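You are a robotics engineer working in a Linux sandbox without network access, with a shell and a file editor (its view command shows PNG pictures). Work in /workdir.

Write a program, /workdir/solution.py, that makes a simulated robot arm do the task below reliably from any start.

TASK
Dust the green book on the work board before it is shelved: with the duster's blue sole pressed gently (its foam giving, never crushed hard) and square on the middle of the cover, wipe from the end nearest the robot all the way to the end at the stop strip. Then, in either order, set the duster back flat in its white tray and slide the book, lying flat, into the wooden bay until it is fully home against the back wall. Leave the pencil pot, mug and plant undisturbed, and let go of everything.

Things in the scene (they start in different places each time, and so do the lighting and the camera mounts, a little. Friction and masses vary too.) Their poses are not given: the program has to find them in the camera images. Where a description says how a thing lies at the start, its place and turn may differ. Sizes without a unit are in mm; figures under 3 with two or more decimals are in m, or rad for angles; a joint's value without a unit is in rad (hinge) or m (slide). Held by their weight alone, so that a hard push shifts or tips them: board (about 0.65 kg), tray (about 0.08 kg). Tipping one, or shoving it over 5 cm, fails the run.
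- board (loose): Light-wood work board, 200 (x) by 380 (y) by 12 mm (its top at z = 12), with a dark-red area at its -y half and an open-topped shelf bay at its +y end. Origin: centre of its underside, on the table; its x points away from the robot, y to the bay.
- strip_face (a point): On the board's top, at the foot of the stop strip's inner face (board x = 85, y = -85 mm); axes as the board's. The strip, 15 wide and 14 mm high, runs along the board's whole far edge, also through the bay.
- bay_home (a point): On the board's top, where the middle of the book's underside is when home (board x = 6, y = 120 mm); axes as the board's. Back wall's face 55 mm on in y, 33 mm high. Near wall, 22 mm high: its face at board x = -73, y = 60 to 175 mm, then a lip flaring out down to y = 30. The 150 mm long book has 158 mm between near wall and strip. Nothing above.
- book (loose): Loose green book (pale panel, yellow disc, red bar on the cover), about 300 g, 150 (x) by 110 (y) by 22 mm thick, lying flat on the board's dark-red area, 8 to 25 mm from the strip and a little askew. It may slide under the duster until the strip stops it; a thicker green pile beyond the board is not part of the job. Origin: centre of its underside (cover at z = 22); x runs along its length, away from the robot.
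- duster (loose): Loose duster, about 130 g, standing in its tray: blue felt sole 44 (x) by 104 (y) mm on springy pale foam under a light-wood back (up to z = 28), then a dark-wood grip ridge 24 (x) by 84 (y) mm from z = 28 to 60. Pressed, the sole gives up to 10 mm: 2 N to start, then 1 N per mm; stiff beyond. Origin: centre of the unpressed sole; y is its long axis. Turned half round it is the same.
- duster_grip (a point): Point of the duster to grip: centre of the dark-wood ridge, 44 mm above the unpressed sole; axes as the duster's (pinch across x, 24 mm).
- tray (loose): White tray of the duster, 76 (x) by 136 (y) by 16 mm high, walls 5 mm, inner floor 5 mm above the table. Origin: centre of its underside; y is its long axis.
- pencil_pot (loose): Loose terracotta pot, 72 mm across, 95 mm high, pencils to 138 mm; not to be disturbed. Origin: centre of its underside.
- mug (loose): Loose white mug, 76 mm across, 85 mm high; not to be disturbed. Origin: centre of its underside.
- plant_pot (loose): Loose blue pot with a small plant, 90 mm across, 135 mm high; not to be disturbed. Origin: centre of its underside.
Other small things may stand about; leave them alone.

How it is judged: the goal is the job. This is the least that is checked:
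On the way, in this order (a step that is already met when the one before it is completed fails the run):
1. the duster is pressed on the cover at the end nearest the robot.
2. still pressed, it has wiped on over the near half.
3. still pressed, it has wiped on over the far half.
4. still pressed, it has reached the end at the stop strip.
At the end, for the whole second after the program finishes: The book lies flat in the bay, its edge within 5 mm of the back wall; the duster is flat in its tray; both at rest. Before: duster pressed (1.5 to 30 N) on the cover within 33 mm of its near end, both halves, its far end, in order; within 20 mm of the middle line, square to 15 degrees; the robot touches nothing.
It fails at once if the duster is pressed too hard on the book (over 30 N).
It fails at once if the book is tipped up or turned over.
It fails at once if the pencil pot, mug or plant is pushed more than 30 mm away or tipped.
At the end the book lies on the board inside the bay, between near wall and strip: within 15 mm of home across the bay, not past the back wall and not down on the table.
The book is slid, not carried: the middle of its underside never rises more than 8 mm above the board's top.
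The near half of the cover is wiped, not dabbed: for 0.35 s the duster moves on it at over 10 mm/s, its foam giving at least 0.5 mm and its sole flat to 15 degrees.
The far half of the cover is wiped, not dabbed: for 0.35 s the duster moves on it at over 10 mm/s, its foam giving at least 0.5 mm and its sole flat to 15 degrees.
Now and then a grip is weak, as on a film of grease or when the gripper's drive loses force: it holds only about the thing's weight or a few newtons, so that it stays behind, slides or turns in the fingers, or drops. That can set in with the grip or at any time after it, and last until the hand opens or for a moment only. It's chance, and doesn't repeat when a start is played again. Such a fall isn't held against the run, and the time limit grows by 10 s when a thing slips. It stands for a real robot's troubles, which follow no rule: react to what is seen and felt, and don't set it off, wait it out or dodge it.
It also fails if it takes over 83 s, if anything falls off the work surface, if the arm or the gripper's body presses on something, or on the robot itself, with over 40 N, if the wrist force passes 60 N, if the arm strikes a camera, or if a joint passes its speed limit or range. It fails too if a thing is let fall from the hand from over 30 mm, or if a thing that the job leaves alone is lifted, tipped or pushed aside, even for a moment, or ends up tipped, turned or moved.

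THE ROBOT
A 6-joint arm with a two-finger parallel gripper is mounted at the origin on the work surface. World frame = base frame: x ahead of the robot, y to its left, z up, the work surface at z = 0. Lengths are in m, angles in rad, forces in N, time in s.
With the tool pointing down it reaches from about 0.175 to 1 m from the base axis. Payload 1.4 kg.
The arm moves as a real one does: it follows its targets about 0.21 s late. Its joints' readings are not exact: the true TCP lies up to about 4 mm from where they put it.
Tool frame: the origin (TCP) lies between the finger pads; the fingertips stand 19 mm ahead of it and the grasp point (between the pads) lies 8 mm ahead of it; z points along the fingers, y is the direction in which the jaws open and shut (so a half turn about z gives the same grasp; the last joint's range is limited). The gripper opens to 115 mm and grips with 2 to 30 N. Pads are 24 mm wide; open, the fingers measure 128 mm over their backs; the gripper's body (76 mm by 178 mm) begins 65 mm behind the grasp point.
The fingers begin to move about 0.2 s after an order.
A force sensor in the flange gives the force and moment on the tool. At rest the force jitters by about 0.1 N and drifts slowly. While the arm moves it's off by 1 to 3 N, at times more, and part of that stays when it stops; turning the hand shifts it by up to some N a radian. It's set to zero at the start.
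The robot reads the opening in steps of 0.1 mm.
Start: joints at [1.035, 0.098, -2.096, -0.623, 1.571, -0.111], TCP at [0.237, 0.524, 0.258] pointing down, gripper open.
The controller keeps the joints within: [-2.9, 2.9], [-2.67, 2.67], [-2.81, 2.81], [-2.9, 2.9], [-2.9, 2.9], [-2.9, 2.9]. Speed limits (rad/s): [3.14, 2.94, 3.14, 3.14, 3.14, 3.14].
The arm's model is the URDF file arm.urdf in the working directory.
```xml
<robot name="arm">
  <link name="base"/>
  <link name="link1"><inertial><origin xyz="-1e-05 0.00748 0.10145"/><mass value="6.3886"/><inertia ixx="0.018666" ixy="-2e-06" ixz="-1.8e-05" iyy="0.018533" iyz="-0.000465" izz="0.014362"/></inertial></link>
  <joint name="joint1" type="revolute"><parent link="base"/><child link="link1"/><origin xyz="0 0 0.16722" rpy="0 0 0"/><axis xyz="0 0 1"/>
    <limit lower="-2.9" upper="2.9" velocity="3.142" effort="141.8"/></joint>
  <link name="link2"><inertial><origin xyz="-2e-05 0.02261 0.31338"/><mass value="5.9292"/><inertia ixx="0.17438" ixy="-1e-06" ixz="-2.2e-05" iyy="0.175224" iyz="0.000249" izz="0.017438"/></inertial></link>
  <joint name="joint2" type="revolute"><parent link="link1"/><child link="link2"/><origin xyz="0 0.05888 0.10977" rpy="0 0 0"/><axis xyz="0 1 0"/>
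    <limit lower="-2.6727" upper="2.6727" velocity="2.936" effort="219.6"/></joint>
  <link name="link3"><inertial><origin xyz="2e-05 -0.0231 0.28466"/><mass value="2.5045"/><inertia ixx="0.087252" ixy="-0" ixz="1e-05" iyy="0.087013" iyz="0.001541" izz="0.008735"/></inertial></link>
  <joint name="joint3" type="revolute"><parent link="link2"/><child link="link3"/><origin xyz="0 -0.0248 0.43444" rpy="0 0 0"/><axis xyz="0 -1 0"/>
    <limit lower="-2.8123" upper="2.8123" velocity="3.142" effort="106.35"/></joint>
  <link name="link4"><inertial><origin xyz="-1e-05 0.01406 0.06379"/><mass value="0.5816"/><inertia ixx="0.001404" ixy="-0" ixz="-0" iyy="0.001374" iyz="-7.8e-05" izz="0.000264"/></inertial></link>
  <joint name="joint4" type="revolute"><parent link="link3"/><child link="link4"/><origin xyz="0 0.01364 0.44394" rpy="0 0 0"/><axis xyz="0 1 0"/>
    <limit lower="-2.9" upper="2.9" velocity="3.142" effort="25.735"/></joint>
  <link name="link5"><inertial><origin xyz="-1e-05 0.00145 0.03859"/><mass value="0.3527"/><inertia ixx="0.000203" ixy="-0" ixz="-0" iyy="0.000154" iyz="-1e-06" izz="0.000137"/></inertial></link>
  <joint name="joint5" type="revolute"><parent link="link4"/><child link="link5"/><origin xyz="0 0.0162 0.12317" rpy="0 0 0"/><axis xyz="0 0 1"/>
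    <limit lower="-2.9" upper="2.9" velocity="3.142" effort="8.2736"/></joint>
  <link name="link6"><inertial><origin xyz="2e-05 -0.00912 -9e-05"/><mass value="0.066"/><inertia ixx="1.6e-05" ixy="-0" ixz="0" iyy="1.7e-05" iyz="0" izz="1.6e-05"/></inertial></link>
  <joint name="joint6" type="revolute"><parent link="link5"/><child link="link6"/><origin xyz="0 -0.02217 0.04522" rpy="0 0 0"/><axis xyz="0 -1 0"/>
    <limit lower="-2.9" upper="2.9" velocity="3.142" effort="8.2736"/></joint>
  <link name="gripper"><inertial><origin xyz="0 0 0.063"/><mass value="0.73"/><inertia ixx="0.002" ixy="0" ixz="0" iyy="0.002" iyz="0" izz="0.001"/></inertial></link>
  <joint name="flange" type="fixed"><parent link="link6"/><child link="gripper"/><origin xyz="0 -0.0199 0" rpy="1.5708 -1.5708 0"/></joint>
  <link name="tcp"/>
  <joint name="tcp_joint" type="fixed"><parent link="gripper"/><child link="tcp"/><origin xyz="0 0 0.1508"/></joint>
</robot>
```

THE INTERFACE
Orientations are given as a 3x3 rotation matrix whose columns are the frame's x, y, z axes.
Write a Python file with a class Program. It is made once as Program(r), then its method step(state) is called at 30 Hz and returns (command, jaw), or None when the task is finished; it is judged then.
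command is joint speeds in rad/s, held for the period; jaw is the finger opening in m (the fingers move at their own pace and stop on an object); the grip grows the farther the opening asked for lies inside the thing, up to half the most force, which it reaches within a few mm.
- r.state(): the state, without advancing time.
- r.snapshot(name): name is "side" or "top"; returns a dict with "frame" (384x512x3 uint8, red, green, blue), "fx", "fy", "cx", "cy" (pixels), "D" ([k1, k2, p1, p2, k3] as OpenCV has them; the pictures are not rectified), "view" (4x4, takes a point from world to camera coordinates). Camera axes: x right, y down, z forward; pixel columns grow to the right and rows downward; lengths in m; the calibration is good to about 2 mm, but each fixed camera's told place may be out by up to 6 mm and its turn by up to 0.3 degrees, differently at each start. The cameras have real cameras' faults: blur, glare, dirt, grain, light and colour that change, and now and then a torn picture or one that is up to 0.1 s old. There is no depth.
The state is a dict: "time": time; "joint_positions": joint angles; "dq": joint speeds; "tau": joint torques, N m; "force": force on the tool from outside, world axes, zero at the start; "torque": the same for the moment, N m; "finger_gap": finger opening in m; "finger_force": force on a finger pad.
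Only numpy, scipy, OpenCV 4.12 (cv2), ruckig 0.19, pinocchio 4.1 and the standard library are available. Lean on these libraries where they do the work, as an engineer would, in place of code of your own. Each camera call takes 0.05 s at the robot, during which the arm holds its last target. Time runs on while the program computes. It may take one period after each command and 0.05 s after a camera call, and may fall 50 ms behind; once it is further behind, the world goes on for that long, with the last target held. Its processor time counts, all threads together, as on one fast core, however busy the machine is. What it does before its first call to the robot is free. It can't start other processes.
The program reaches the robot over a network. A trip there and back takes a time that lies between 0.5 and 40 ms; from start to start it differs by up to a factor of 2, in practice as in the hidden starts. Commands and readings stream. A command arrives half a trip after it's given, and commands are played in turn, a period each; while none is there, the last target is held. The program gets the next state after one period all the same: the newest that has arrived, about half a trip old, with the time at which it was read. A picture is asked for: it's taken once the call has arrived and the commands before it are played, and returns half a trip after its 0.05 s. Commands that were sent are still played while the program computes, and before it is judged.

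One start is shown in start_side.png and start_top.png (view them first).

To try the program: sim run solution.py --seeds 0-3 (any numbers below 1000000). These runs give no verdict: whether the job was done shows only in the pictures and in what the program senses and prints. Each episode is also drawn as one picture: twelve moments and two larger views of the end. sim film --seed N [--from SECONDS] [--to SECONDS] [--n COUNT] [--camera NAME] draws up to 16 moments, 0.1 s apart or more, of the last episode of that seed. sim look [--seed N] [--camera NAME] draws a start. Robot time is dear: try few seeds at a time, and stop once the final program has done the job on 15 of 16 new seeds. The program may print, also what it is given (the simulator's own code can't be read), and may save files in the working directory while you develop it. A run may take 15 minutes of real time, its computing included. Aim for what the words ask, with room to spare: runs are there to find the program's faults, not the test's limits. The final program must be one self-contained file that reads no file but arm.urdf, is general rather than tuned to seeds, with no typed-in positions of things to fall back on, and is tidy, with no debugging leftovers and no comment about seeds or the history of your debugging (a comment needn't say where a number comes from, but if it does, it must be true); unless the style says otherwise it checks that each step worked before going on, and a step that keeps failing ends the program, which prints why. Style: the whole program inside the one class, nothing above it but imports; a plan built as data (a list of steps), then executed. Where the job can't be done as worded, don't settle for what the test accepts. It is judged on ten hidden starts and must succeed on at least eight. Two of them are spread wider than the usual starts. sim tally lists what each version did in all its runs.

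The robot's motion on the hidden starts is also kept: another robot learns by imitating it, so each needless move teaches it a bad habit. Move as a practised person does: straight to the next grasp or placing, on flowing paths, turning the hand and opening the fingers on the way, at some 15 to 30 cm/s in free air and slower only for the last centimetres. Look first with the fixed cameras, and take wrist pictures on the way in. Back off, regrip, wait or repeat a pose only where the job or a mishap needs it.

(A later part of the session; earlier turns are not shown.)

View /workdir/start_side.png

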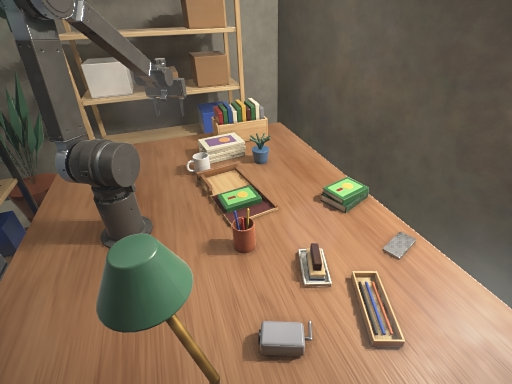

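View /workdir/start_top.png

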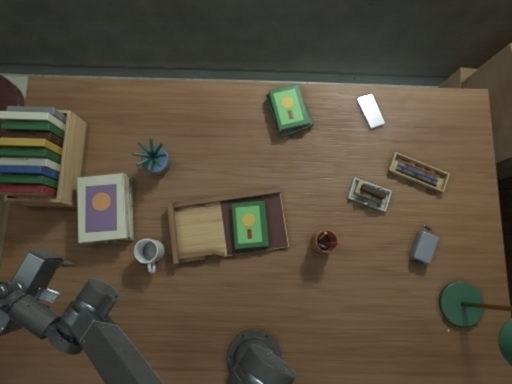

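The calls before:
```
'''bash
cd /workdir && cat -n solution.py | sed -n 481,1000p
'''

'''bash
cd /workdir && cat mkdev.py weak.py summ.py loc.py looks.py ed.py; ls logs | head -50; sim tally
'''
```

```text
   481	        self.halted = creeping = False
   482	        while True:
   483	            length, speed, last, creep = course
   484	            if last:
   485	                speed = min(speed, creep + 2 * max(length - last, 0))
   486	            along, rate = now.current_position[0], now.current_velocity[0]
   487	            easing = max(now.current_acceleration[0], 0) / 8.0
   488	            peak = rate + 4.0 * easing ** 2
   489	            braking = peak * (easing + self.PERIOD) + (peak + creep) / 2 * (max(peak - creep, 0) / 0.9 + 0.11)
   490	            creeping = last > 0 and (creeping or along + braking >= length - last)
   491	            now.target_position, now.max_velocity = [length], [creep if creeping else speed]
   492	            self.halted = self.halted or bool(halt and halt())
   493	            slowing = creeping and peak > creep + 1e-4 and not self.halted
   494	            now.control_interface = ControlInterface.Velocity if slowing or self.halted else ControlInterface.Position
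   495	            now.target_velocity, now.max_jerk = [creep if slowing else 0.0], [30.0 if self.halted else 8.0]
   496	            result = otg.update(now, then)
   497	            then.pass_to_input(now)
   498	            yield then.new_position[0]
   499	            if result != Result.Working and not slowing:
   500	                return
   501	
   502	    def travel(self, path, speed, last=0.0, creep=0.0, halt=None):
   503	        """Follow a path; true if it was halted."""
   504	        arc = self.arc(path)
   505	        for along in self.profile((arc[-1], speed, last, creep), halt):
   506	            self.goal = np.array([np.interp(along, arc, column) for column in path.T])
   507	            yield
   508	        return self.halted
   509	
   510	    def descend(self, path, opening):
   511	        """Follow a path down beside a thing with the empty hand, setting the fingers once under way."""
   512	        def bumped():
   513	            if np.linalg.norm(self.hand[:3, 3] - path[0, :3]) > 0.02:
   514	                self.jaw = opening
   515	            return self.forces[-1][2] - np.median(self.forces[-15:], 0)[2] > 8
   516	
   517	        yield from self.travel(path, self.FREE, 0.012, 0.07, bumped)
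   518	        yield from self.wait(0.4, lambda: self.halted or bumped() or np.linalg.norm(self.hand[:3, 3] - self.goal[:3]) < 0.005)
   519	        if self.halted or bumped():
   520	            yield from self.ease(np.r_[self.hand[:3, 3] + (0, 0, 0.01), self.goal[3:]], 0.1)
   521	            raise self.Mishap("the fingers came down on something")
   522	
   523	    def ease(self, pose, seconds):
   524	        for self.goal in np.linspace(self.goal, pose, round(seconds / self.PERIOD) + 1)[1:]:
   525	            yield
   526	
   527	    def wait(self, seconds, until=None):
   528	        for _ in range(round(seconds / self.PERIOD)):
   529	            if until and until():
   530	                return
   531	            yield
   532	
   533	    def steady_force(self, count=5):
   534	        return np.mean(self.forces[-count:], 0)
   535	
   536	    # ---------------------------------------------------------------- finding things
   537	
   538	    def find_board(self, cams):
   539	        """The book and the board under it; the board tells the book from the green pile."""
   540	        top, turns = cams[0], np.radians(np.arange(-42, 43, 7))
   541	        books = [self.best(self.search(top, {"book": self.pose(0, 0, self.BOARD_TOP)}, (x, y), 0.16, turns, self.MAT))
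   542	                 for x in (0.38, 0.66) for y in (-0.14, 0.14)]
   543	        options = []
   544	        for _, scene in self.distinct(books, "book", 2):
   545	            book = self.fit([top], scene, ["book"], blurs=(1.5, 1.0, 0))["book"]
   546	            scenes = [{"board": book @ self.pose(0.006, y, -self.BOARD_TOP, turn), "book": book}
   547	                      for y in np.arange(0.01, 0.145, 0.008) for turn in (-0.06, 0, 0.06)]
   548	            box = self.window(top, self.outline(scenes[len(scenes) // 2], ["board"]), 5)
   549	            scene = max(scenes, key=lambda s: self.likeness(top, s, ["board"], box, 1.5))
   550	            options.append((sum(self.likeness(cam, scene, ["board"], blur=2.0) for cam in cams), scene))
   551	        return self.best(options)[1]
   552	
   553	    def true_up(self, cam, scene):
   554	        """The board turned so that its edges run along its axes. Shadows mislead a fit, but they run the same way."""
   555	        x, y = np.meshgrid(np.arange(-0.104, 0.104, 0.002), np.arange(-0.196, 0.196, 0.002))
   556	        grid = np.dstack([x, y, np.full_like(x, self.BOARD_TOP)])
   557	        on_book = self.apply(np.linalg.inv(scene["book"]) @ scene["board"], grid)[..., :2]
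   558	        bare = np.any(np.abs(on_book) > (0.088, 0.075), axis=2)
   559	        brightness = cv2.GaussianBlur(cam["hues"][..., 0], (0, 0), 0.6)
   560	
   561	        def sharpness(board):
   562	            flat = cv2.remap(brightness, np.float32(self.project(cam, self.apply(board, grid))), None, cv2.INTER_LINEAR)
   563	            return sum(np.sum((np.gradient(flat, axis=a) * bare).sum(1 - a) ** 2) for a in (0, 1))
   564	
   565	        return max((scene["board"] @ self.pose(0, 0, 0, turn) for turn in np.radians(np.arange(-4, 4.1, 0.2))), key=sharpness)
   566	
   567	    def find_tray(self, cams):
   568	        group = {"tray": np.eye(4), "duster": self.pose(0, 0, self.TRAY_FLOOR)}
   569	        found = [hit for x in (0.37, 0.65) for y in (-0.5, -0.22)
   570	                 for hit in self.search(cams[0], group, (x, y), 0.15, np.radians(np.arange(-90, 90, 10)), self.TABLE)]
   571	        return self.best([(sum(self.likeness(cam, s, s, blur=1.0) for cam in cams), s)
   572	                          for _, s in self.distinct(found, "tray", 5)])[1]
   573	
   574	    def find_pot(self, cams):
   575	        options = []
   576	        for cam in cams:
   577	            found = [hit for x in np.arange(0.27, 0.8, 0.12) for y in np.arange(-0.57, -0.05, 0.12)
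   578	                     for hit in self.search(cam, {"pot": np.eye(4)}, (x, y), 0.065, [0], self.TABLE)]
   579	            for _, scene in self.distinct(found, "pot", 3):
   580	                scene = self.fit(cams, scene, ["pot"], axes=(0, 1), blurs=(2, 1.5, 1), recolour=False)
   581	                options.append((sum(self.likeness(c, scene, scene, blur=1.0) for c in cams), scene))
   582	        return self.best(options)[1]
   583	
   584	    def reconcile(self, cams, views):
   585	        """Each camera's told place is a little out. Move both as little as makes them agree; the scene they share."""
   586	        def drift(cam, point):
   587	            ray = point - cam["eye"]
   588	            slide = (np.eye(3) - np.outer(ray / ray[2], (0, 0, 1)))[:2]
   589	            return slide @ np.hstack([0.003 * np.eye(3), -0.0018 * pin.skew(ray)])
   590	
   591	        rows, gaps = [], []
   592	        for name, noise in (("book", 0.001), ("board", 0.003), ("tray", 0.0025), ("duster", 0.0025)):
   593	            a, b = (view[name][:3, 3] for view in views)
   594	            if np.linalg.norm(b - a) < 0.025:
   595	                rows.append(np.hstack([drift(cams[0], a), -drift(cams[1], b)]) / noise)
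   596	                gaps.append((b - a)[:2] / noise)
   597	        if not rows:
   598	            raise self.Mishap("the cameras disagree")
   599	        J = np.vstack(rows)
   600	        errors = np.linalg.solve(J.T @ J + np.eye(12), J.T @ np.concatenate(gaps)).reshape(2, 6)
   601	        scene = {name: self.pose(*drift(cams[0], T[:3, 3]) @ errors[0], 0) @ T for name, T in views[0].items()}
   602	        for cam, error in zip(cams, errors):
   603	            mount = self.pose(*cam["eye"])
   604	            fix = mount @ np.linalg.inv(self.nudge(mount, error * np.repeat([0.003, 0.0018], 3)))
   605	            self.camera_fix[cam["name"]] = fix
   606	            cam["P"], cam["eye"] = cam["P"] @ fix, cam["eye"] + 0.003 * error[:3]
   607	        return scene
   608	
   609	    def update_book(self, top):
   610	        """Find the book again and follow any shift of the board, from above; true if the book was seen."""
   611	        board = self.scene["board"]
   612	        turns = self.yaw(board) + np.radians([-12, -6, 0, 6, 12])
   613	        hits = self.search(top, {"book": self.pose(0, 0, self.BOARD_TOP)}, board[:2, 3], 0.15, turns, self.MAT)
   614	        scene = self.fit([top], {**self.scene, **self.best(hits)[1]}, ["book"], blurs=(1.5, 1, 0, 0))
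   615	        if self.likeness(top, scene, ["book"], blur=1.0) < 0.35:
   616	            return False
   617	        self.scene = scene
   618	        self.scene["board"] = self.track_board(top)
   619	        return True
   620	
   621	    def track_board(self, top):
   622	        """The board's pose now, from how its bare parts have moved since the first picture."""
   623	        (before, _), start = self.first
   624	        cell = 0.002
   625	        x, y = np.meshgrid(np.arange(-0.11, 0.11, cell), np.arange(-0.21, 0.21, cell))
   626	        points = self.apply(start["board"], np.dstack([x, y, np.full_like(x, self.BOARD_TOP)]))
   627	        maps, usable = [], np.ones(x.shape, np.uint8)
   628	        for cam, scene in ((before, start), (top, self.scene)):
   629	            pixels = np.float32(self.project(cam, points))
   630	            maps.append(cv2.remap(self.detail(cam["hues"][..., 0] + cam["hues"][..., 2], 0), pixels, None, cv2.INTER_LINEAR))
   631	            usable &= np.uint8(cv2.remap(cam["clear"], pixels, None, cv2.INTER_NEAREST))
   632	            for name, size in (("book", (0.082, 0.062)), ("duster", (0.03, 0.06))):
   633	                usable &= np.any(np.abs(self.apply(np.linalg.inv(scene[name]), points)[..., :2]) > size, axis=2)
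   634	        usable = cv2.erode(usable, np.ones((7, 7)))
   635	        corner = self.pose(x[0, 0], y[0, 0], 0)
   636	        moved = np.linalg.inv(start["board"] @ corner) @ self.scene["board"] @ corner
   637	        warp = np.float32(np.c_[moved[:2, :2], moved[:2, 3] / cell])
   638	        try:
   639	            for blur in (21, 5):
   640	                _, warp = cv2.findTransformECC(*maps, warp, cv2.MOTION_EUCLIDEAN, (3, 25, 1e-4), usable, blur)
   641	        except cv2.error:
   642	            return self.scene["board"]
   643	        return start["board"] @ corner @ self.pose(*warp[:, 2] * cell, 0, self.yaw(warp)) @ np.linalg.inv(corner)
   644	
   645	    def locate_duster(self, cams, trail):
   646	        """Find the duster wherever it came to rest near some points: in its tray, on the book, the board or the table."""
   647	        scene = {name: T for name, T in self.scene.items() if name != "duster"}
   648	        changes = [self.changes(cam, before) for cam, before in zip(cams, self.first[0])]
   649	        spots = np.linspace(trail[0], trail[1], 1 + round(np.linalg.norm(trail[1] - trail[0]) / 0.07))
   650	        turns = np.radians(np.arange(-90, 90, 12))
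   651	        guesses = []
   652	        for cam in changes:
   653	            hits = [hit for spot in spots for hit in self.search(cam, {"duster": self.pose(0, 0, 0.015)}, spot, 0.08, turns, self.TABLE)]
   654	            guesses += [hit["duster"] for _, hit in self.distinct(hits, "duster", 4)]
   655	
   656	        def placed(duster):
   657	            return {**scene, "duster": self.settled(cams[0], scene, duster)}
   658	
   659	        def score(option):
   660	            alone = {"duster": option["duster"]}
   661	            return (sum(self.likeness(cam, alone, alone, blur=1.0) for cam in changes)
   662	                    + sum(self.likeness(cam, option, alone, blur=1.0) for cam in cams)) / 4
   663	
   664	        def fitted(duster, pictures, context):
   665	            for blurs in ((2, 1.5), (1, 1)):
   666	                option = placed(duster) if context else {"duster": placed(duster)["duster"]}
   667	                duster = self.fit(pictures, option, ["duster"], blurs=blurs, recolour=False)["duster"]
   668	            return placed(duster)
   669	
   670	        option = max((fitted(duster, changes, False) for duster in guesses), key=score)
   671	        if np.linalg.norm(option["duster"][:2, 3] - scene["tray"][:2, 3]) < 0.05:
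   672	            scene["tray"] = self.fit(cams, option, ["tray", "duster"])["tray"]
   673	        # At an edge it may lie on it or beside it, so try it from a few places round about.
   674	        shifts = ((0, 0), (0.008, 0), (-0.008, 0), (0, 0.012), (0, -0.012))
   675	        options = [option] + [fitted(option["duster"] @ self.pose(*shift, 0), cams, True) for shift in shifts]
   676	        option = max(options, key=score)
   677	        if score(option) < 0.33 or option["duster"][2, 2] < 0.85:
   678	            raise self.Mishap("the duster is not to be seen standing on its sole")
   679	        self.scene = option
   680	
   681	    def changes(self, cam, before):
   682	        """A camera's picture with bare table in place of the arm and of all that is as it was at the start."""
   683	        difference = cam["hues"] - before["hues"]
   684	        difference -= cv2.blur(difference * cam["clear"], (61, 61))
   685	        keep = np.clip(np.linalg.norm(cv2.GaussianBlur(difference, (0, 0), 0.8), axis=2) / 10 - 1, 0, 1)
   686	        tray = self.project(cam, self.outline(self.first[1], ["duster"]).reshape(-1, 3))
   687	        cv2.fillConvexPoly(keep, cv2.convexHull(np.int32(tray)), 1)
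   688	        keep = cv2.morphologyEx(keep, cv2.MORPH_CLOSE, np.ones((5, 5)))[..., None] * cam["clear"]
   689	        image = cam["image"] * keep + np.float32(self.TABLE) * (1 - keep)
   690	        return {**cam, "image": image, "hues": self.hues(image)}
   691	
   692	    def settled(self, top, scene, duster):
   693	        """The duster lowered, along the top camera's line of sight, to rest on whatever lies under it."""
   694	        level = self.pose(*duster[:3, 3], self.yaw(duster))
   695	        under = self.apply(level, [(x, y, 0) for x in np.linspace(-0.02, 0.02, 9) for y in np.linspace(-0.05, 0.05, 21)])
   696	        heights = np.zeros(len(under))
   697	        for name in ("board", "book", "tray"):
   698	            points = self.apply(np.linalg.inv(scene[name]), under)[:, None, :2]
   699	            low, high = self.corners[name].min(1), self.corners[name].max(1)
   700	            over = np.all((points > low[:, :2]) & (points < high[:, :2]), axis=2)
   701	            heights = np.maximum(heights, np.max(over * (high[:, 2] + scene[name][2, 3]), axis=1))
   702	        middle = under.mean(0)
   703	        plane = np.c_[under[:, :2] - middle[:2], np.ones(len(under))]
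   704	        slope_x, slope_y, height = linprog((0, 0, 1), -plane, -heights, bounds=[(-0.7, 0.7)] * 2 + [(0, None)]).x
   705	        rest = self.pose(*middle[:2], height) @ self.nudge(np.eye(4), (0, 0, 0, np.arctan(slope_y), -np.arctan(slope_x), 0))
   706	        rest = rest @ self.pose(*-middle) @ level
   707	        was, now = (self.apply(T, (0, 0, 0.04)) for T in (duster, rest))
   708	        return self.pose(*(self.unproject(top, self.project(top, was), now[2]) - now)) @ rest
   709	
   710	    @staticmethod
   711	    def best(found):
   712	        return max(found, key=lambda hit: hit[0])
   713	
   714	    @staticmethod
   715	    def distinct(found, name, count):
   716	        """The best few hits that lie in different places."""
   717	        kept = []
   718	        for hit in sorted(found, key=lambda hit: -hit[0]):
   719	            if all(np.linalg.norm(hit[1][name][:2, 3] - other[1][name][:2, 3]) > 0.04 for other in kept):
   720	                kept.append(hit)
   721	        return kept[:count]
   722	
   723	    # ---------------------------------------------------------------- pictures and drawings
   724	
   725	    def models(self):
   726	        """Each thing as a heap of boxes: their corners (given in mm) and their rough colours."""
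   727	        def box(x0, x1, y0, y1, z0, z1, colour, at=np.eye(4)):
   728	            return [(self.apply(at, [(x, y, z) for x in (x0, x1) for y in (y0, y1) for z in (z0, z1)]), colour)]
   729	
   730	        def disc(x, y, r, z0, z1, colour):
   731	            return [box(-0.95 * r, 0.95 * r, -0.39 * r, 0.39 * r, z0, z1, colour, self.pose(x, y, 0, k * np.pi / 4))[0]
   732	                    for k in range(4)]
   733	
   734	        wall, white = (150, 112, 85), (195, 195, 192)
   735	        things = {
   736	            "board": box(-100, 100, -190, 190, 0, 12, (190, 165, 120)) + box(-97, 85, -187, 15, 12, 12.3, self.MAT)
   737	            + box(85, 100, -190, 175, 12, 26, wall) + box(-100, 100, 175, 190, 12, 45, wall)
   738	            + box(-85, -73, 60, 175, 12, 34, wall) + box(-12, 0, -33, 0, 12, 34, wall, self.pose(-73, 60, 0, -0.45)),
   739	            "book": box(-75, 75, -55, 55, 0, 22, (75, 125, 82)) + box(-60, 60, -36, 44, 22, 22.2, (140, 208, 143))
   740	            + disc(15, 4, 22, 22.2, 22.4, (215, 197, 120)) + box(-46, -13, -3, 11, 22.2, 22.4, (125, 90, 70)),
   741	            "tray": box(-38, 38, -68, 68, 0, 5, (115, 115, 112))
   742	            + box(-38, -33, -68, 68, 5, 16, white) + box(33, 38, -68, 68, 5, 16, white)
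   743	            + box(-33, 33, -68, -63, 5, 16, white) + box(-33, 33, 63, 68, 5, 16, white),
   744	            "duster": box(-22, 22, -52, 52, 0, 8, (45, 55, 90)) + box(-21, 21, -51, 51, 8, 18, (160, 155, 140))
   745	            + box(-22, 22, -52, 52, 18, 28, (175, 150, 115)) + box(-11, 11, -41, 41, 28, 59, (108, 82, 70)),
   746	            "pot": disc(0, 0, 36, 0, 95, (145, 82, 60)) + disc(0, 0, 30, 95, 95.3, (64, 36, 32)),
   747	        }
   748	        return ({name: np.array([b[0] for b in boxes]) / 1000 for name, boxes in things.items()},
   749	                {name: np.array([b[1] for b in boxes], float) for name, boxes in things.items()})
   750	
   751	    def look(self, names=("top", "side")):
   752	        return [self.develop(name, [self.r.snapshot(name) for _ in range(3)]) for name in names]
   753	
   754	    def develop(self, name, shots):
   755	        """The median of three pictures (against tears and grain), undistorted and roughly colour-balanced."""
   756	        shot = shots[0]
   757	        K = np.array([[shot["fx"], 0, shot["cx"]], [0, shot["fy"], shot["cy"]], [0, 0, 1]])
   758	        a, b, c = (np.float32(s["frame"]) * np.float32(120 / s["frame"][::4, ::4].mean()) for s in shots)
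   759	        image = np.maximum(np.minimum(a, b), np.minimum(np.maximum(a, b), c))
   760	        if np.any(shot["D"]):
   761	            image = cv2.undistort(image, K, np.asarray(shot["D"]))
   762	        view = np.asarray(shot["view"]) @ self.camera_fix[name]
   763	        cam = {"name": name, "P": K @ view[:3], "eye": np.linalg.inv(view)[:3, 3]}
   764	        grid = [(x, y, 0) for x in np.linspace(0.3, 0.7, 12) for y in np.linspace(-0.45, 0.25, 20)]
   765	        u, v = np.int32(self.project(cam, grid)).T
   766	        table = np.median(image[v, u], 0)
   767	        image *= np.float32(np.sqrt(self.TABLE / table * np.sum(self.TABLE) / table.sum()))
   768	        return {**cam, "image": image, "hues": self.hues(image), "clear": self.unhidden(cam, image.shape[:2])}
   769	
   770	    def unhidden(self, cam, shape):
   771	        """A mask of the pixels that the arm does not cover."""
   772	        hand = self.forward(self.state["joint_positions"])
   773	        joints = [joint.translation for joint in self.arm_data.oMi][2:]
   774	        joints = np.array(joints[:2] + [self.arm_data.oMi[4].act(np.array([0, -0.07, 0]))] + joints[2:])
   775	        cube = np.array([(x, y, z) for x in (0, 1) for y in (0, 1) for z in (0, 1)])
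   776	        parts = [np.vstack([ends + 0.09 * (cube - 0.5) for ends in joints[i:i + 2]]) for i in range(len(joints) - 1)]
   777	        parts += [self.apply(hand, low + cube * np.subtract(high, low)) for low, high in self.HAND]
   778	        mask = np.ones(shape, np.float32)
   779	        for part in parts:
   780	            cv2.fillConvexPoly(mask, cv2.convexHull(np.int32(self.project(cam, part))), 0)
   781	        return mask[..., None]
   782	
   783	    def hues(self, picture):
   784	        return cv2.transform(cv2.log(picture + 20), self.HUES)
   785	
   786	    @staticmethod
   787	    def detail(picture, blur):
   788	        """The picture without its slow shading."""
   789	        return (cv2.GaussianBlur(picture, (0, 0), blur) if blur else picture) - cv2.blur(picture, (13, 13))
   790	
   791	    @staticmethod
   792	    def project(cam, points):
   793	        h = np.asarray(points) @ cam["P"][:, :3].T + cam["P"][:, 3]
   794	        return h[..., :2] / h[..., 2:]
   795	
   796	    @staticmethod
   797	    def unproject(cam, pixel, z):
   798	        ray = np.linalg.solve(cam["P"][:, :3], [*pixel, 1.0])
   799	        return cam["eye"] + ray * (z - cam["eye"][2]) / ray[2]
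   800	
   801	    def window(self, cam, points, margin):
   802	        """The pixel box (left, top, right, bottom) round some points."""
   803	        uv = self.project(cam, points).reshape(-1, 2)
   804	        size = np.array(cam["image"].shape[1::-1])
   805	        low = np.clip(np.floor(uv.min(0)) - margin, 0, size - 8)
   806	        return np.r_[low, np.clip(np.ceil(uv.max(0)) + margin + 1, low + 8, size)].astype(int)
   807	
   808	    @staticmethod
   809	    def crop(picture, box):
   810	        return picture[box[1]:box[3], box[0]:box[2]]
   811	
   812	    def outline(self, scene, names):
   813	        return np.concatenate([self.apply(scene[name], self.corners[name]) for name in names])
   814	
   815	    def draw(self, cam, scene, box, fine):
   816	        """Which face each sub-pixel shows (0 for none). The cameras look down, so higher boxes cover lower ones."""
   817	        corners = self.outline(scene, scene)
   818	        faces = corners[:, self.FACES]
   819	        middles = faces.mean(2)
   820	        facing = ((middles - corners.mean(1, keepdims=True)) * (cam["eye"] - middles)).sum(2) > 0
   821	        polygons = np.int32(((self.project(cam, faces) - box[:2] + 0.5) * fine - 0.5) * 16 + 0.5)
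   822	        labels = np.zeros(((box[3] - box[1]) * fine, (box[2] - box[0]) * fine), np.uint8)
   823	        for i in np.argsort(corners[..., 2].max(1), kind="stable"):
   824	            for j in np.flatnonzero(facing[i]):
   825	                cv2.fillConvexPoly(labels, polygons[i, j], int(1 + 6 * i + j), cv2.LINE_8, 4)
   826	        return labels
   827	
   828	    def palette(self, scene, backdrop):
   829	        """A colour for each face, brighter the more it faces up."""
   830	        palette = np.zeros((256, 3), np.float32)
   831	        colours = [backdrop]
   832	        for name, T in scene.items():
   833	            light = 0.7 + 0.3 * np.maximum(np.outer(T[2, :3], (-1, 1)).ravel(), 0)
   834	            colours.extend((self.colours[name][:, None] * light[:, None]).reshape(-1, 3))
   835	        palette[:len(colours)] = colours
   836	        return palette
   837	
   838	    @staticmethod
   839	    def paint(labels, palette, fine):
   840	        picture = cv2.LUT(cv2.merge([labels] * 3), np.uint8(np.clip(palette / 1.5 + 0.5, 0, 255))[None])
   841	        picture = cv2.resize(picture, None, fx=1 / fine, fy=1 / fine, interpolation=cv2.INTER_AREA)
   842	        return cv2.GaussianBlur(np.float32(picture) * 1.5, (0, 0), 0.65)
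   843	
   844	    def drawing(self, cam, scene, box, backdrop=TABLE):
   845	        return self.hues(self.paint(self.draw(cam, scene, box, 2), self.palette(scene, backdrop), 2))
   846	
   847	    def search(self, cam, group, centre, reach, turns, backdrop):
   848	        """Slide a drawing of a group of things over the picture; the best (score, scene) for each turn."""
   849	        found = []
   850	        for turn in turns:
   851	            scene = {name: self.pose(*centre, 0, turn) @ T for name, T in group.items()}
   852	            points = self.outline(scene, scene)
   853	            box = self.window(cam, points, 3)
   854	            template = self.drawing(cam, scene, box, backdrop)
   855	            template -= template.mean((0, 1))
   856	            area = self.window(cam, [points + (a, b, 0) for a in (-reach, reach) for b in (-reach, reach)], 3)
   857	            seen, size = self.crop(cam["hues"], area), template.shape[1::-1]
   858	            products = cv2.matchTemplate(seen, template, cv2.TM_CCORR)
   859	            spread = cv2.blur(seen * seen, size, anchor=(0, 0)) - cv2.blur(seen, size, anchor=(0, 0)) ** 2
   860	            energy = spread[:products.shape[0], :products.shape[1]].sum(2) * np.prod(size)
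   861	            _, score, _, at = cv2.minMaxLoc(2 * products / (energy + np.vdot(template, template)))
   862	            anchor = np.r_[centre, points[..., 2].mean()]
   863	            shift = self.unproject(cam, self.project(cam, anchor) + area[:2] + at - box[:2], anchor[2]) - anchor
   864	            found.append((score, {name: self.pose(*shift) @ T for name, T in scene.items()}))
   865	        return found
   866	
   867	    def likeness(self, cam, scene, names, box=None, blur=0.0):
   868	        """How well the named things explain what the rest of the scene leaves unexplained; 1 is perfect."""
   869	        if box is None:
   870	            box = self.window(cam, self.outline(scene, names), 4)
   871	        rest = {name: T for name, T in scene.items() if name not in names}
   872	        without = self.drawing(cam, rest, box) if rest else self.hues(np.float32([[self.TABLE]]))
   873	        drawn = self.drawing(cam, scene, box) - without
   874	        own = np.abs(drawn).sum(2) > 10
   875	        own = cv2.dilate(np.uint8(own), np.ones((5, 5)))[..., None]
   876	        clear = self.crop(cam["clear"], box)
   877	        drawn, seen = (self.detail(picture * clear, blur) * own for picture in (drawn, self.crop(cam["hues"], box) - without))
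   878	        return float(2 * np.vdot(drawn, seen) / (np.vdot(drawn, drawn) + np.vdot(seen, seen) + 1))
   879	
   880	    def fit(self, cams, scene, names, axes=(0, 1, 5), blurs=(2, 1.5, 1, 1, 0, 0), recolour=True):
   881	        """Robust Gauss-Newton on the named things' poses; in the last rounds the faces take the colours seen."""
   882	        scene, fine = dict(scene), 3
   883	        probes = [(name, np.eye(6)[axis] * (0.0015 if axis < 3 else 0.015 if name == "board" else 0.03))
   884	                  for name in names for axis in axes]
   885	        boxes = [self.window(cam, self.outline(scene, names), 6) for cam in cams]
   886	        palettes = [self.palette(scene, self.TABLE) for _ in cams]
   887	        for turn, blur in enumerate(blurs):
   888	            rows, errors = [], []
   889	            for cam, box, palette in zip(cams, boxes, palettes):
   890	                def render(scene):
   891	                    return self.hues(self.paint(self.draw(cam, scene, box, fine), palette, fine))
   892	
   893	                seen, labels = self.crop(cam["image"], box), self.draw(cam, scene, box, fine)
   894	                clear, face = self.crop(cam["clear"], box), labels[1::fine, 1::fine].ravel()
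   895	                if turn == 0:
   896	                    palette *= np.median(seen.reshape(-1, 3) / palette[face], 0)
   897	                if recolour and turn >= len(blurs) - 3:
   898	                    miss = ((seen - self.paint(labels, palette, fine)) * clear).reshape(-1, 3)
   899	                    count = np.bincount(face, minlength=256) + 6
   900	                    palette += np.transpose([np.bincount(face, miss[:, c], 256) / count for c in range(3)])
   901	                error = self.detail((self.crop(cam["hues"], box) - render(scene)) * clear, blur)
   902	                size = np.linalg.norm(error, axis=2, keepdims=True)
   903	                weight = clear / np.sqrt(1 + (size / (5 * np.median(size) + 5)) ** 2)
   904	                slopes = [render({**scene, name: self.nudge(scene[name], d)}) - render({**scene, name: self.nudge(scene[name], -d)})
   905	                          for name, d in probes]
   906	                rows.append([(self.detail(slope, blur) * weight / 2).ravel() for slope in slopes])
   907	                errors.append((error * weight).ravel())
   908	            J = np.hstack(rows)
   909	            steps = np.linalg.solve(J @ J.T + 5 * np.eye(len(J)), J @ np.concatenate(errors))
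   910	            for (name, d), amount in zip(probes, np.clip(1.6 * steps, -6, 6)):
   911	                scene[name] = self.nudge(scene[name], amount * d)
   912	        return scene
```

```text
import sys
s=open('solution.py').read().replace('class Program:','class Base:')
s+='''
import pickle,os
class Program(Base):
    def __init__(s,r):
        super().__init__(r); s.log=[]; s.shots=[]; s.notes=[]
    def develop(s,name,shots):
        s.shots.append((s.state['time'],name,shots,dict(s.scene),dict(s.camera_fix))); return super().develop(name,shots)
    def where(s):
        g=s.work;n=[]
        while g is not None and getattr(g,'gi_frame',None): n.append(g.gi_code.co_name); g=g.gi_yieldfrom
        return '/'.join(n[1:])
    def step(s,st):
        s.sabotage(st)
        out=super().step(st)
        s.log.append(dict(st,goal=s.goal.copy(),hand=s.hand.copy(),jaw=s.jaw,where=s.where(),q=s.q.copy()))
        if out is None or abs(st['force']).max()>25 or len(s.log)%15==0 and (len(s.log)%150==0 or abs(st['force']).max()>15):
            tag='%d'%(abs(s.shots[0][2][0]['view'][0,3])*1e7)
            pickle.dump(dict(log=s.log,shots=s.shots,scene=s.scene,fix=s.camera_fix),open('logs/%s.pkl'%tag,'wb'))
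            if out is None: print('LOG',tag)
        return s.tamper(out) if out else out
    def sabotage(s,st): pass
    def tamper(s,out): return out
'''
if len(sys.argv)>1: s+=open(sys.argv[1]).read()
open('dev.py','w').write(s)
    def sabotage(s,st):
        if not hasattr(s,'when'):
            s.when=None;s.until=-1;s.t0=None
        if s.when is None and s.shots:
            k=len(os.listdir('claims'))
            while True:
                try: os.mkdir('claims/%d'%k);break
                except FileExistsError: k+=1
            s.when=WHEN[k%len(WHEN)]
        if s.when and s.until<0 and s.where().startswith(s.when[0]):
            s.t0=s.t0 or st['time']
            if st['time']>=s.t0+s.when[1]: s.until=st['time']+s.when[3]; s.width=s.jaw+.012; print('SAB',s.when,st['time'])
        if s.until>0 and s.grip is None: s.until=0
    def tamper(s,out):
        return (out[0],s.width+s.when[2]) if s.state['time']<s.until else out
WHEN=[('wipe_cover/set_down',0,.001,9),('wipe_cover/set_down',.9,.001,.3),('wipe_cover/set_down',1.3,.001,.3),('wipe_cover/travel',.3,.0003,9),
('return_duster/set_down',0,.001,9),('return_duster/set_down',1.1,.001,.3),('return_duster/set_down',.7,.0005,.1),('wipe_cover/set_down',.5,-.0001,9)]
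import pickle,sys,re
from solution import *
np.set_printoptions(suppress=True,linewidth=220,precision=1)
txt=open(sys.argv[1]).read();A=[]
for seed,blk in re.findall(r'seed (\d+): (.*?)(?=\nseed \d+: |\Z)',txt,re.S):
    m=re.search(r'LOG (\d+)',blk)
    if not m: print(seed,'NO LOG',blk);continue
    d=pickle.load(open('logs/%s.pkl'%m[1],'rb'));P=Program(None);P.camera_fix=d['fix'];L=d['log']
    f=lambda T:np.r_[T[:2,3]*1000,np.degrees(P.yaw(T))]
    s0=d['shots'][2][3];s=d['scene']
    print('== seed',seed,m[1],blk.split('\n')[0][:40],re.search(r"wrist_N': [\d.]+",blk)[0],[l.strip() for l in blk.split('\n') if re.search(r'^\s+(\d+\.\d s|Giv|Done)',l)])
    W=[l for l in L if l['where']=='wipe_cover/travel'];i=L.index(W[0]) if False else [k for k,l in enumerate(L) if l is W[0]][0] if W else 0
    if W:
        base=np.median([l['force'][2] for l in L[i-28:i-14]]);F=np.convolve([l['force'][2]-base for l in W],np.ones(5)/5,'valid')
        print('   gap %.0f'%(W[0]['finger_gap']*1e3),'press %.1f..%.1f'%(F.min(),F.max()),'z %.1f'%(W[0]['goal'][2]*1e3),end=' ')
    print('board0',f(s0['board']),'moved',f(np.linalg.inv(s0['board'])@s['board']),'book',f(np.linalg.inv(s['board'])@s['book']),'duster',f(np.linalg.inv(s['tray'])@s['duster']),'tray moved',f(np.linalg.inv(s0['tray'])@s['tray']))
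    P.state=L[-1];t,n,sh,_,_=[x for x in d['shots'] if x[1]=='top'][-1];cam=P.develop(n,sh);cam0=P.develop('top',d['shots'][0][2])
    def rect(c,T,a,b,z):
        X,Y=np.meshgrid(np.arange(a,-a,-.001),np.arange(b,-b,-.001),indexing='ij')
        return cv2.remap(c['image'],np.float32(P.project(c,P.apply(T,np.dstack([X,Y,0*X+z])))),None,2)
    im=np.hstack([rect(cam,s0['board'],.11,.22,.034),rect(cam,s0['tray'],.11,.09,.02),rect(cam0,s0['pot'],.11,.05,.095),rect(cam,s0['pot'],.11,.05,.095)])
    im=np.uint8(np.clip(im[...,::-1]*1.15,0,255)).copy();cv2.putText(im,seed,(3,18),0,.7,(255,255,255),2);A.append(im)
if len(A)%2:A.append(A[0]*0)
cv2.imwrite('z.png',np.vstack([np.hstack(A[i:i+2]) for i in range(0,len(A),2)]))
import pickle,sys,time
from solution import *
np.set_printoptions(suppress=True,precision=1)
A=[]
for tag in sys.argv[1:]:
    d=pickle.load(open('logs/%s.pkl'%tag,'rb'));S=d['shots'];L=d['log'];P=Program(None);P.camera_fix=d['fix']
    f=lambda T:np.r_[T[:2,3]*1000,np.degrees(P.yaw(T))]
    P.state=L[0];P.first=[P.develop(s[1],s[2]) for s in S[:2]],S[2][3]
    for i in range(2,len(S)):
        if S[i][1]!='top':continue
        P.state=[l for l in L if l['time']>=S[i][0]][0];P.scene=dict(S[i][3]);P.scene['board']=S[2][3]['board']
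        top=P.develop('top',S[i][2])
        if i+1<len(S) and S[i+1][1]=='side':
            cams=[top,P.develop('side',S[i+1][2])];t=time.process_time()
            try:P.locate_duster(cams,[P.scene['tray'][:2,3],P.first[1]['book'][:2,3]]);ok=''
            except P.Mishap as e:ok=str(e)
            D=P.scene['duster'];print(tag,i,ok,'%.2fs'%(time.process_time()-t),P.dbg,f(D),'z %.0f tilt %.0f'%(D[2,3]*1e3,np.degrees(np.arccos(min(1,D[2,2])))))
            if 'check' in P.state['where'] or 'Done' or 1:
              ims=[]
              for c,b,box in zip(cams,P.first[0],((170,120,420,290),(170,140,380,310))):
                im=np.uint8(np.clip(cv2.resize(P.crop(P.changes(c,b)['image'],box),None,fx=2,fy=2)[...,::-1],0,255)).copy()
                for bx in (2,3): cv2.polylines(im,[cv2.convexHull(np.int32((P.project(c,P.apply(D,P.corners['duster'][bx]))-box[:2]+.5)*2))],True,(255,0,255))
                ims.append(im)
              if P.state['time']<L[-1]['time']-.2 or len(A)%5==0: A.append(np.hstack(ims));cv2.putText(A[-1],'%s %d'%(tag,i),(3,18),0,.7,(255,255,255),2)
        else:
            print(tag,i,P.update_book(top),'board moved',f(np.linalg.inv(S[2][3]['board'])@P.scene['board']),'book',f(np.linalg.inv(P.scene['board'])@P.scene['book']))
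A=A[:12]
if len(A)%2:A.append(A[0]*0)
cv2.imwrite('z.png',np.vstack([np.hstack(A[i:i+2]) for i in range(0,len(A),2)]))
import pickle,sys
from solution import *
np.set_printoptions(suppress=True,precision=1)
A=[];P=Program(None)
for tag in sys.argv[1:]:
    d=pickle.load(open('logs/%s.pkl'%tag,'rb'));S=d['shots'];L=d['log'];P.camera_fix=d['fix'];P.state=L[0];n=0
    for i in range(2,len(S)-2):
        if S[i][1]=='top' and S[i+1][1]=='side' and S[i][0]==S[i+1][0] and n<4:
            sc=S[i+2][3];G=[l for l in L if l['time']>S[i][0] and l['where'].endswith('pick_duster/wait')]
            if not G: continue
            G=[l for l in G if l['time']<G[0]['time']+2.2];g=G[-1];p=g['hand'][:3,3];ims=[]
            print(tag,i,p*1e3,np.degrees(g['goal'][3:]),[round(l['finger_gap']*1e3) for l in G[::3]],g['finger_force'])
            for j in(i,i+1):
                c=P.develop(S[j][1],S[j][2]);m=P.project(c,p).astype(int);box=np.r_[m-(45,32),m+(45,32)]
                im=np.uint8(np.clip(cv2.resize(P.crop(c['image'],box),None,fx=5,fy=5,interpolation=2)[...,::-1],0,255)).copy()
                T=g['hand'];ends=P.apply(T,[(0,-.03,0),(0,.03,0),(0,0,0),(0,0,-.04)]);uv=np.int32((P.project(c,ends)-box[:2]+.5)*5)
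                cv2.line(im,uv[0],uv[1],(255,0,255));cv2.line(im,uv[2],uv[3],(255,255,0));ims.append(im)
            A.append(np.hstack(ims));cv2.putText(A[-1],'%s %d'%(tag,i),(3,18),0,.7,(255,255,255),2);n+=1
if len(A)%2:A.append(A[0]*0)
cv2.imwrite('z.png',np.vstack([np.hstack(A[i:i+2]) for i in range(0,len(A),2)]))
import re
class Ed:
    def __init__(s): s.t=open('solution.py').read()
    def rep(s,a,b):
        assert s.t.count(a)==1,(s.t.count(a),a); s.t=s.t.replace(a,b)
    def meth(s,name,new):
        a=s.t.index('    def %s('%name); m=re.search(r'\n\n    (def |@|# ---)',s.t[a:]); b=a+m.start()+1 if m else len(s.t)
        s.t=s.t[:a]+new.lstrip('\n')+s.t[b:]
    def save(s): open('solution.py','w').write(s.t)
124285.pkl
135018.pkl
17364.pkl
233398.pkl
282112.pkl
314950.pkl
414872.pkl
430213.pkl
445206.pkl
474121.pkl
538226.pkl
554771.pkl
80726.pkl
8646.pkl
88930.pkl
94399.pkl
version 1, grab.py: 50 runs, on seeds 0-49; peak wrist force 0 N, highest fall 0 mm, largest shift of a thing to be left alone 0 mm
version 2, dev.py: 1 runs, on seeds 3; peak wrist force 19 N, highest fall 0 mm, largest shift of a thing to be left alone 0 mm
version 3, dev.py: 1 runs, on seeds 3; peak wrist force 65 N, highest fall 0 mm, largest shift of a thing to be left alone 0 mm
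version 4, dev.py: 1 runs, on seeds 3; peak wrist force 64 N, highest fall 0 mm, largest shift of a thing to be left alone 0 mm
version 5, dev.py: 1 runs, on seeds 3; peak wrist force 6 N, highest fall 0 mm, largest shift of a thing to be left alone 0 mm
version 6, dev.py: 4 runs, on seeds 100-103; peak wrist force 8 N, highest fall 0 mm, largest shift of a thing to be left alone 0 mm
version 7, dev.py: 6 runs, on seeds 104-109; peak wrist force 7 N, highest fall 42 mm, largest shift of a thing to be left alone 0 mm
version 8, dev.py: 8 runs, on seeds 110-117; peak wrist force 8 N, highest fall 1 mm, largest shift of a thing to be left alone 0 mm
version 9, dev.py: 8 runs, on seeds 118-125; peak wrist force 7 N, highest fall 48 mm, largest shift of a thing to be left alone 1 mm
The program as it stands hasn't run.
```

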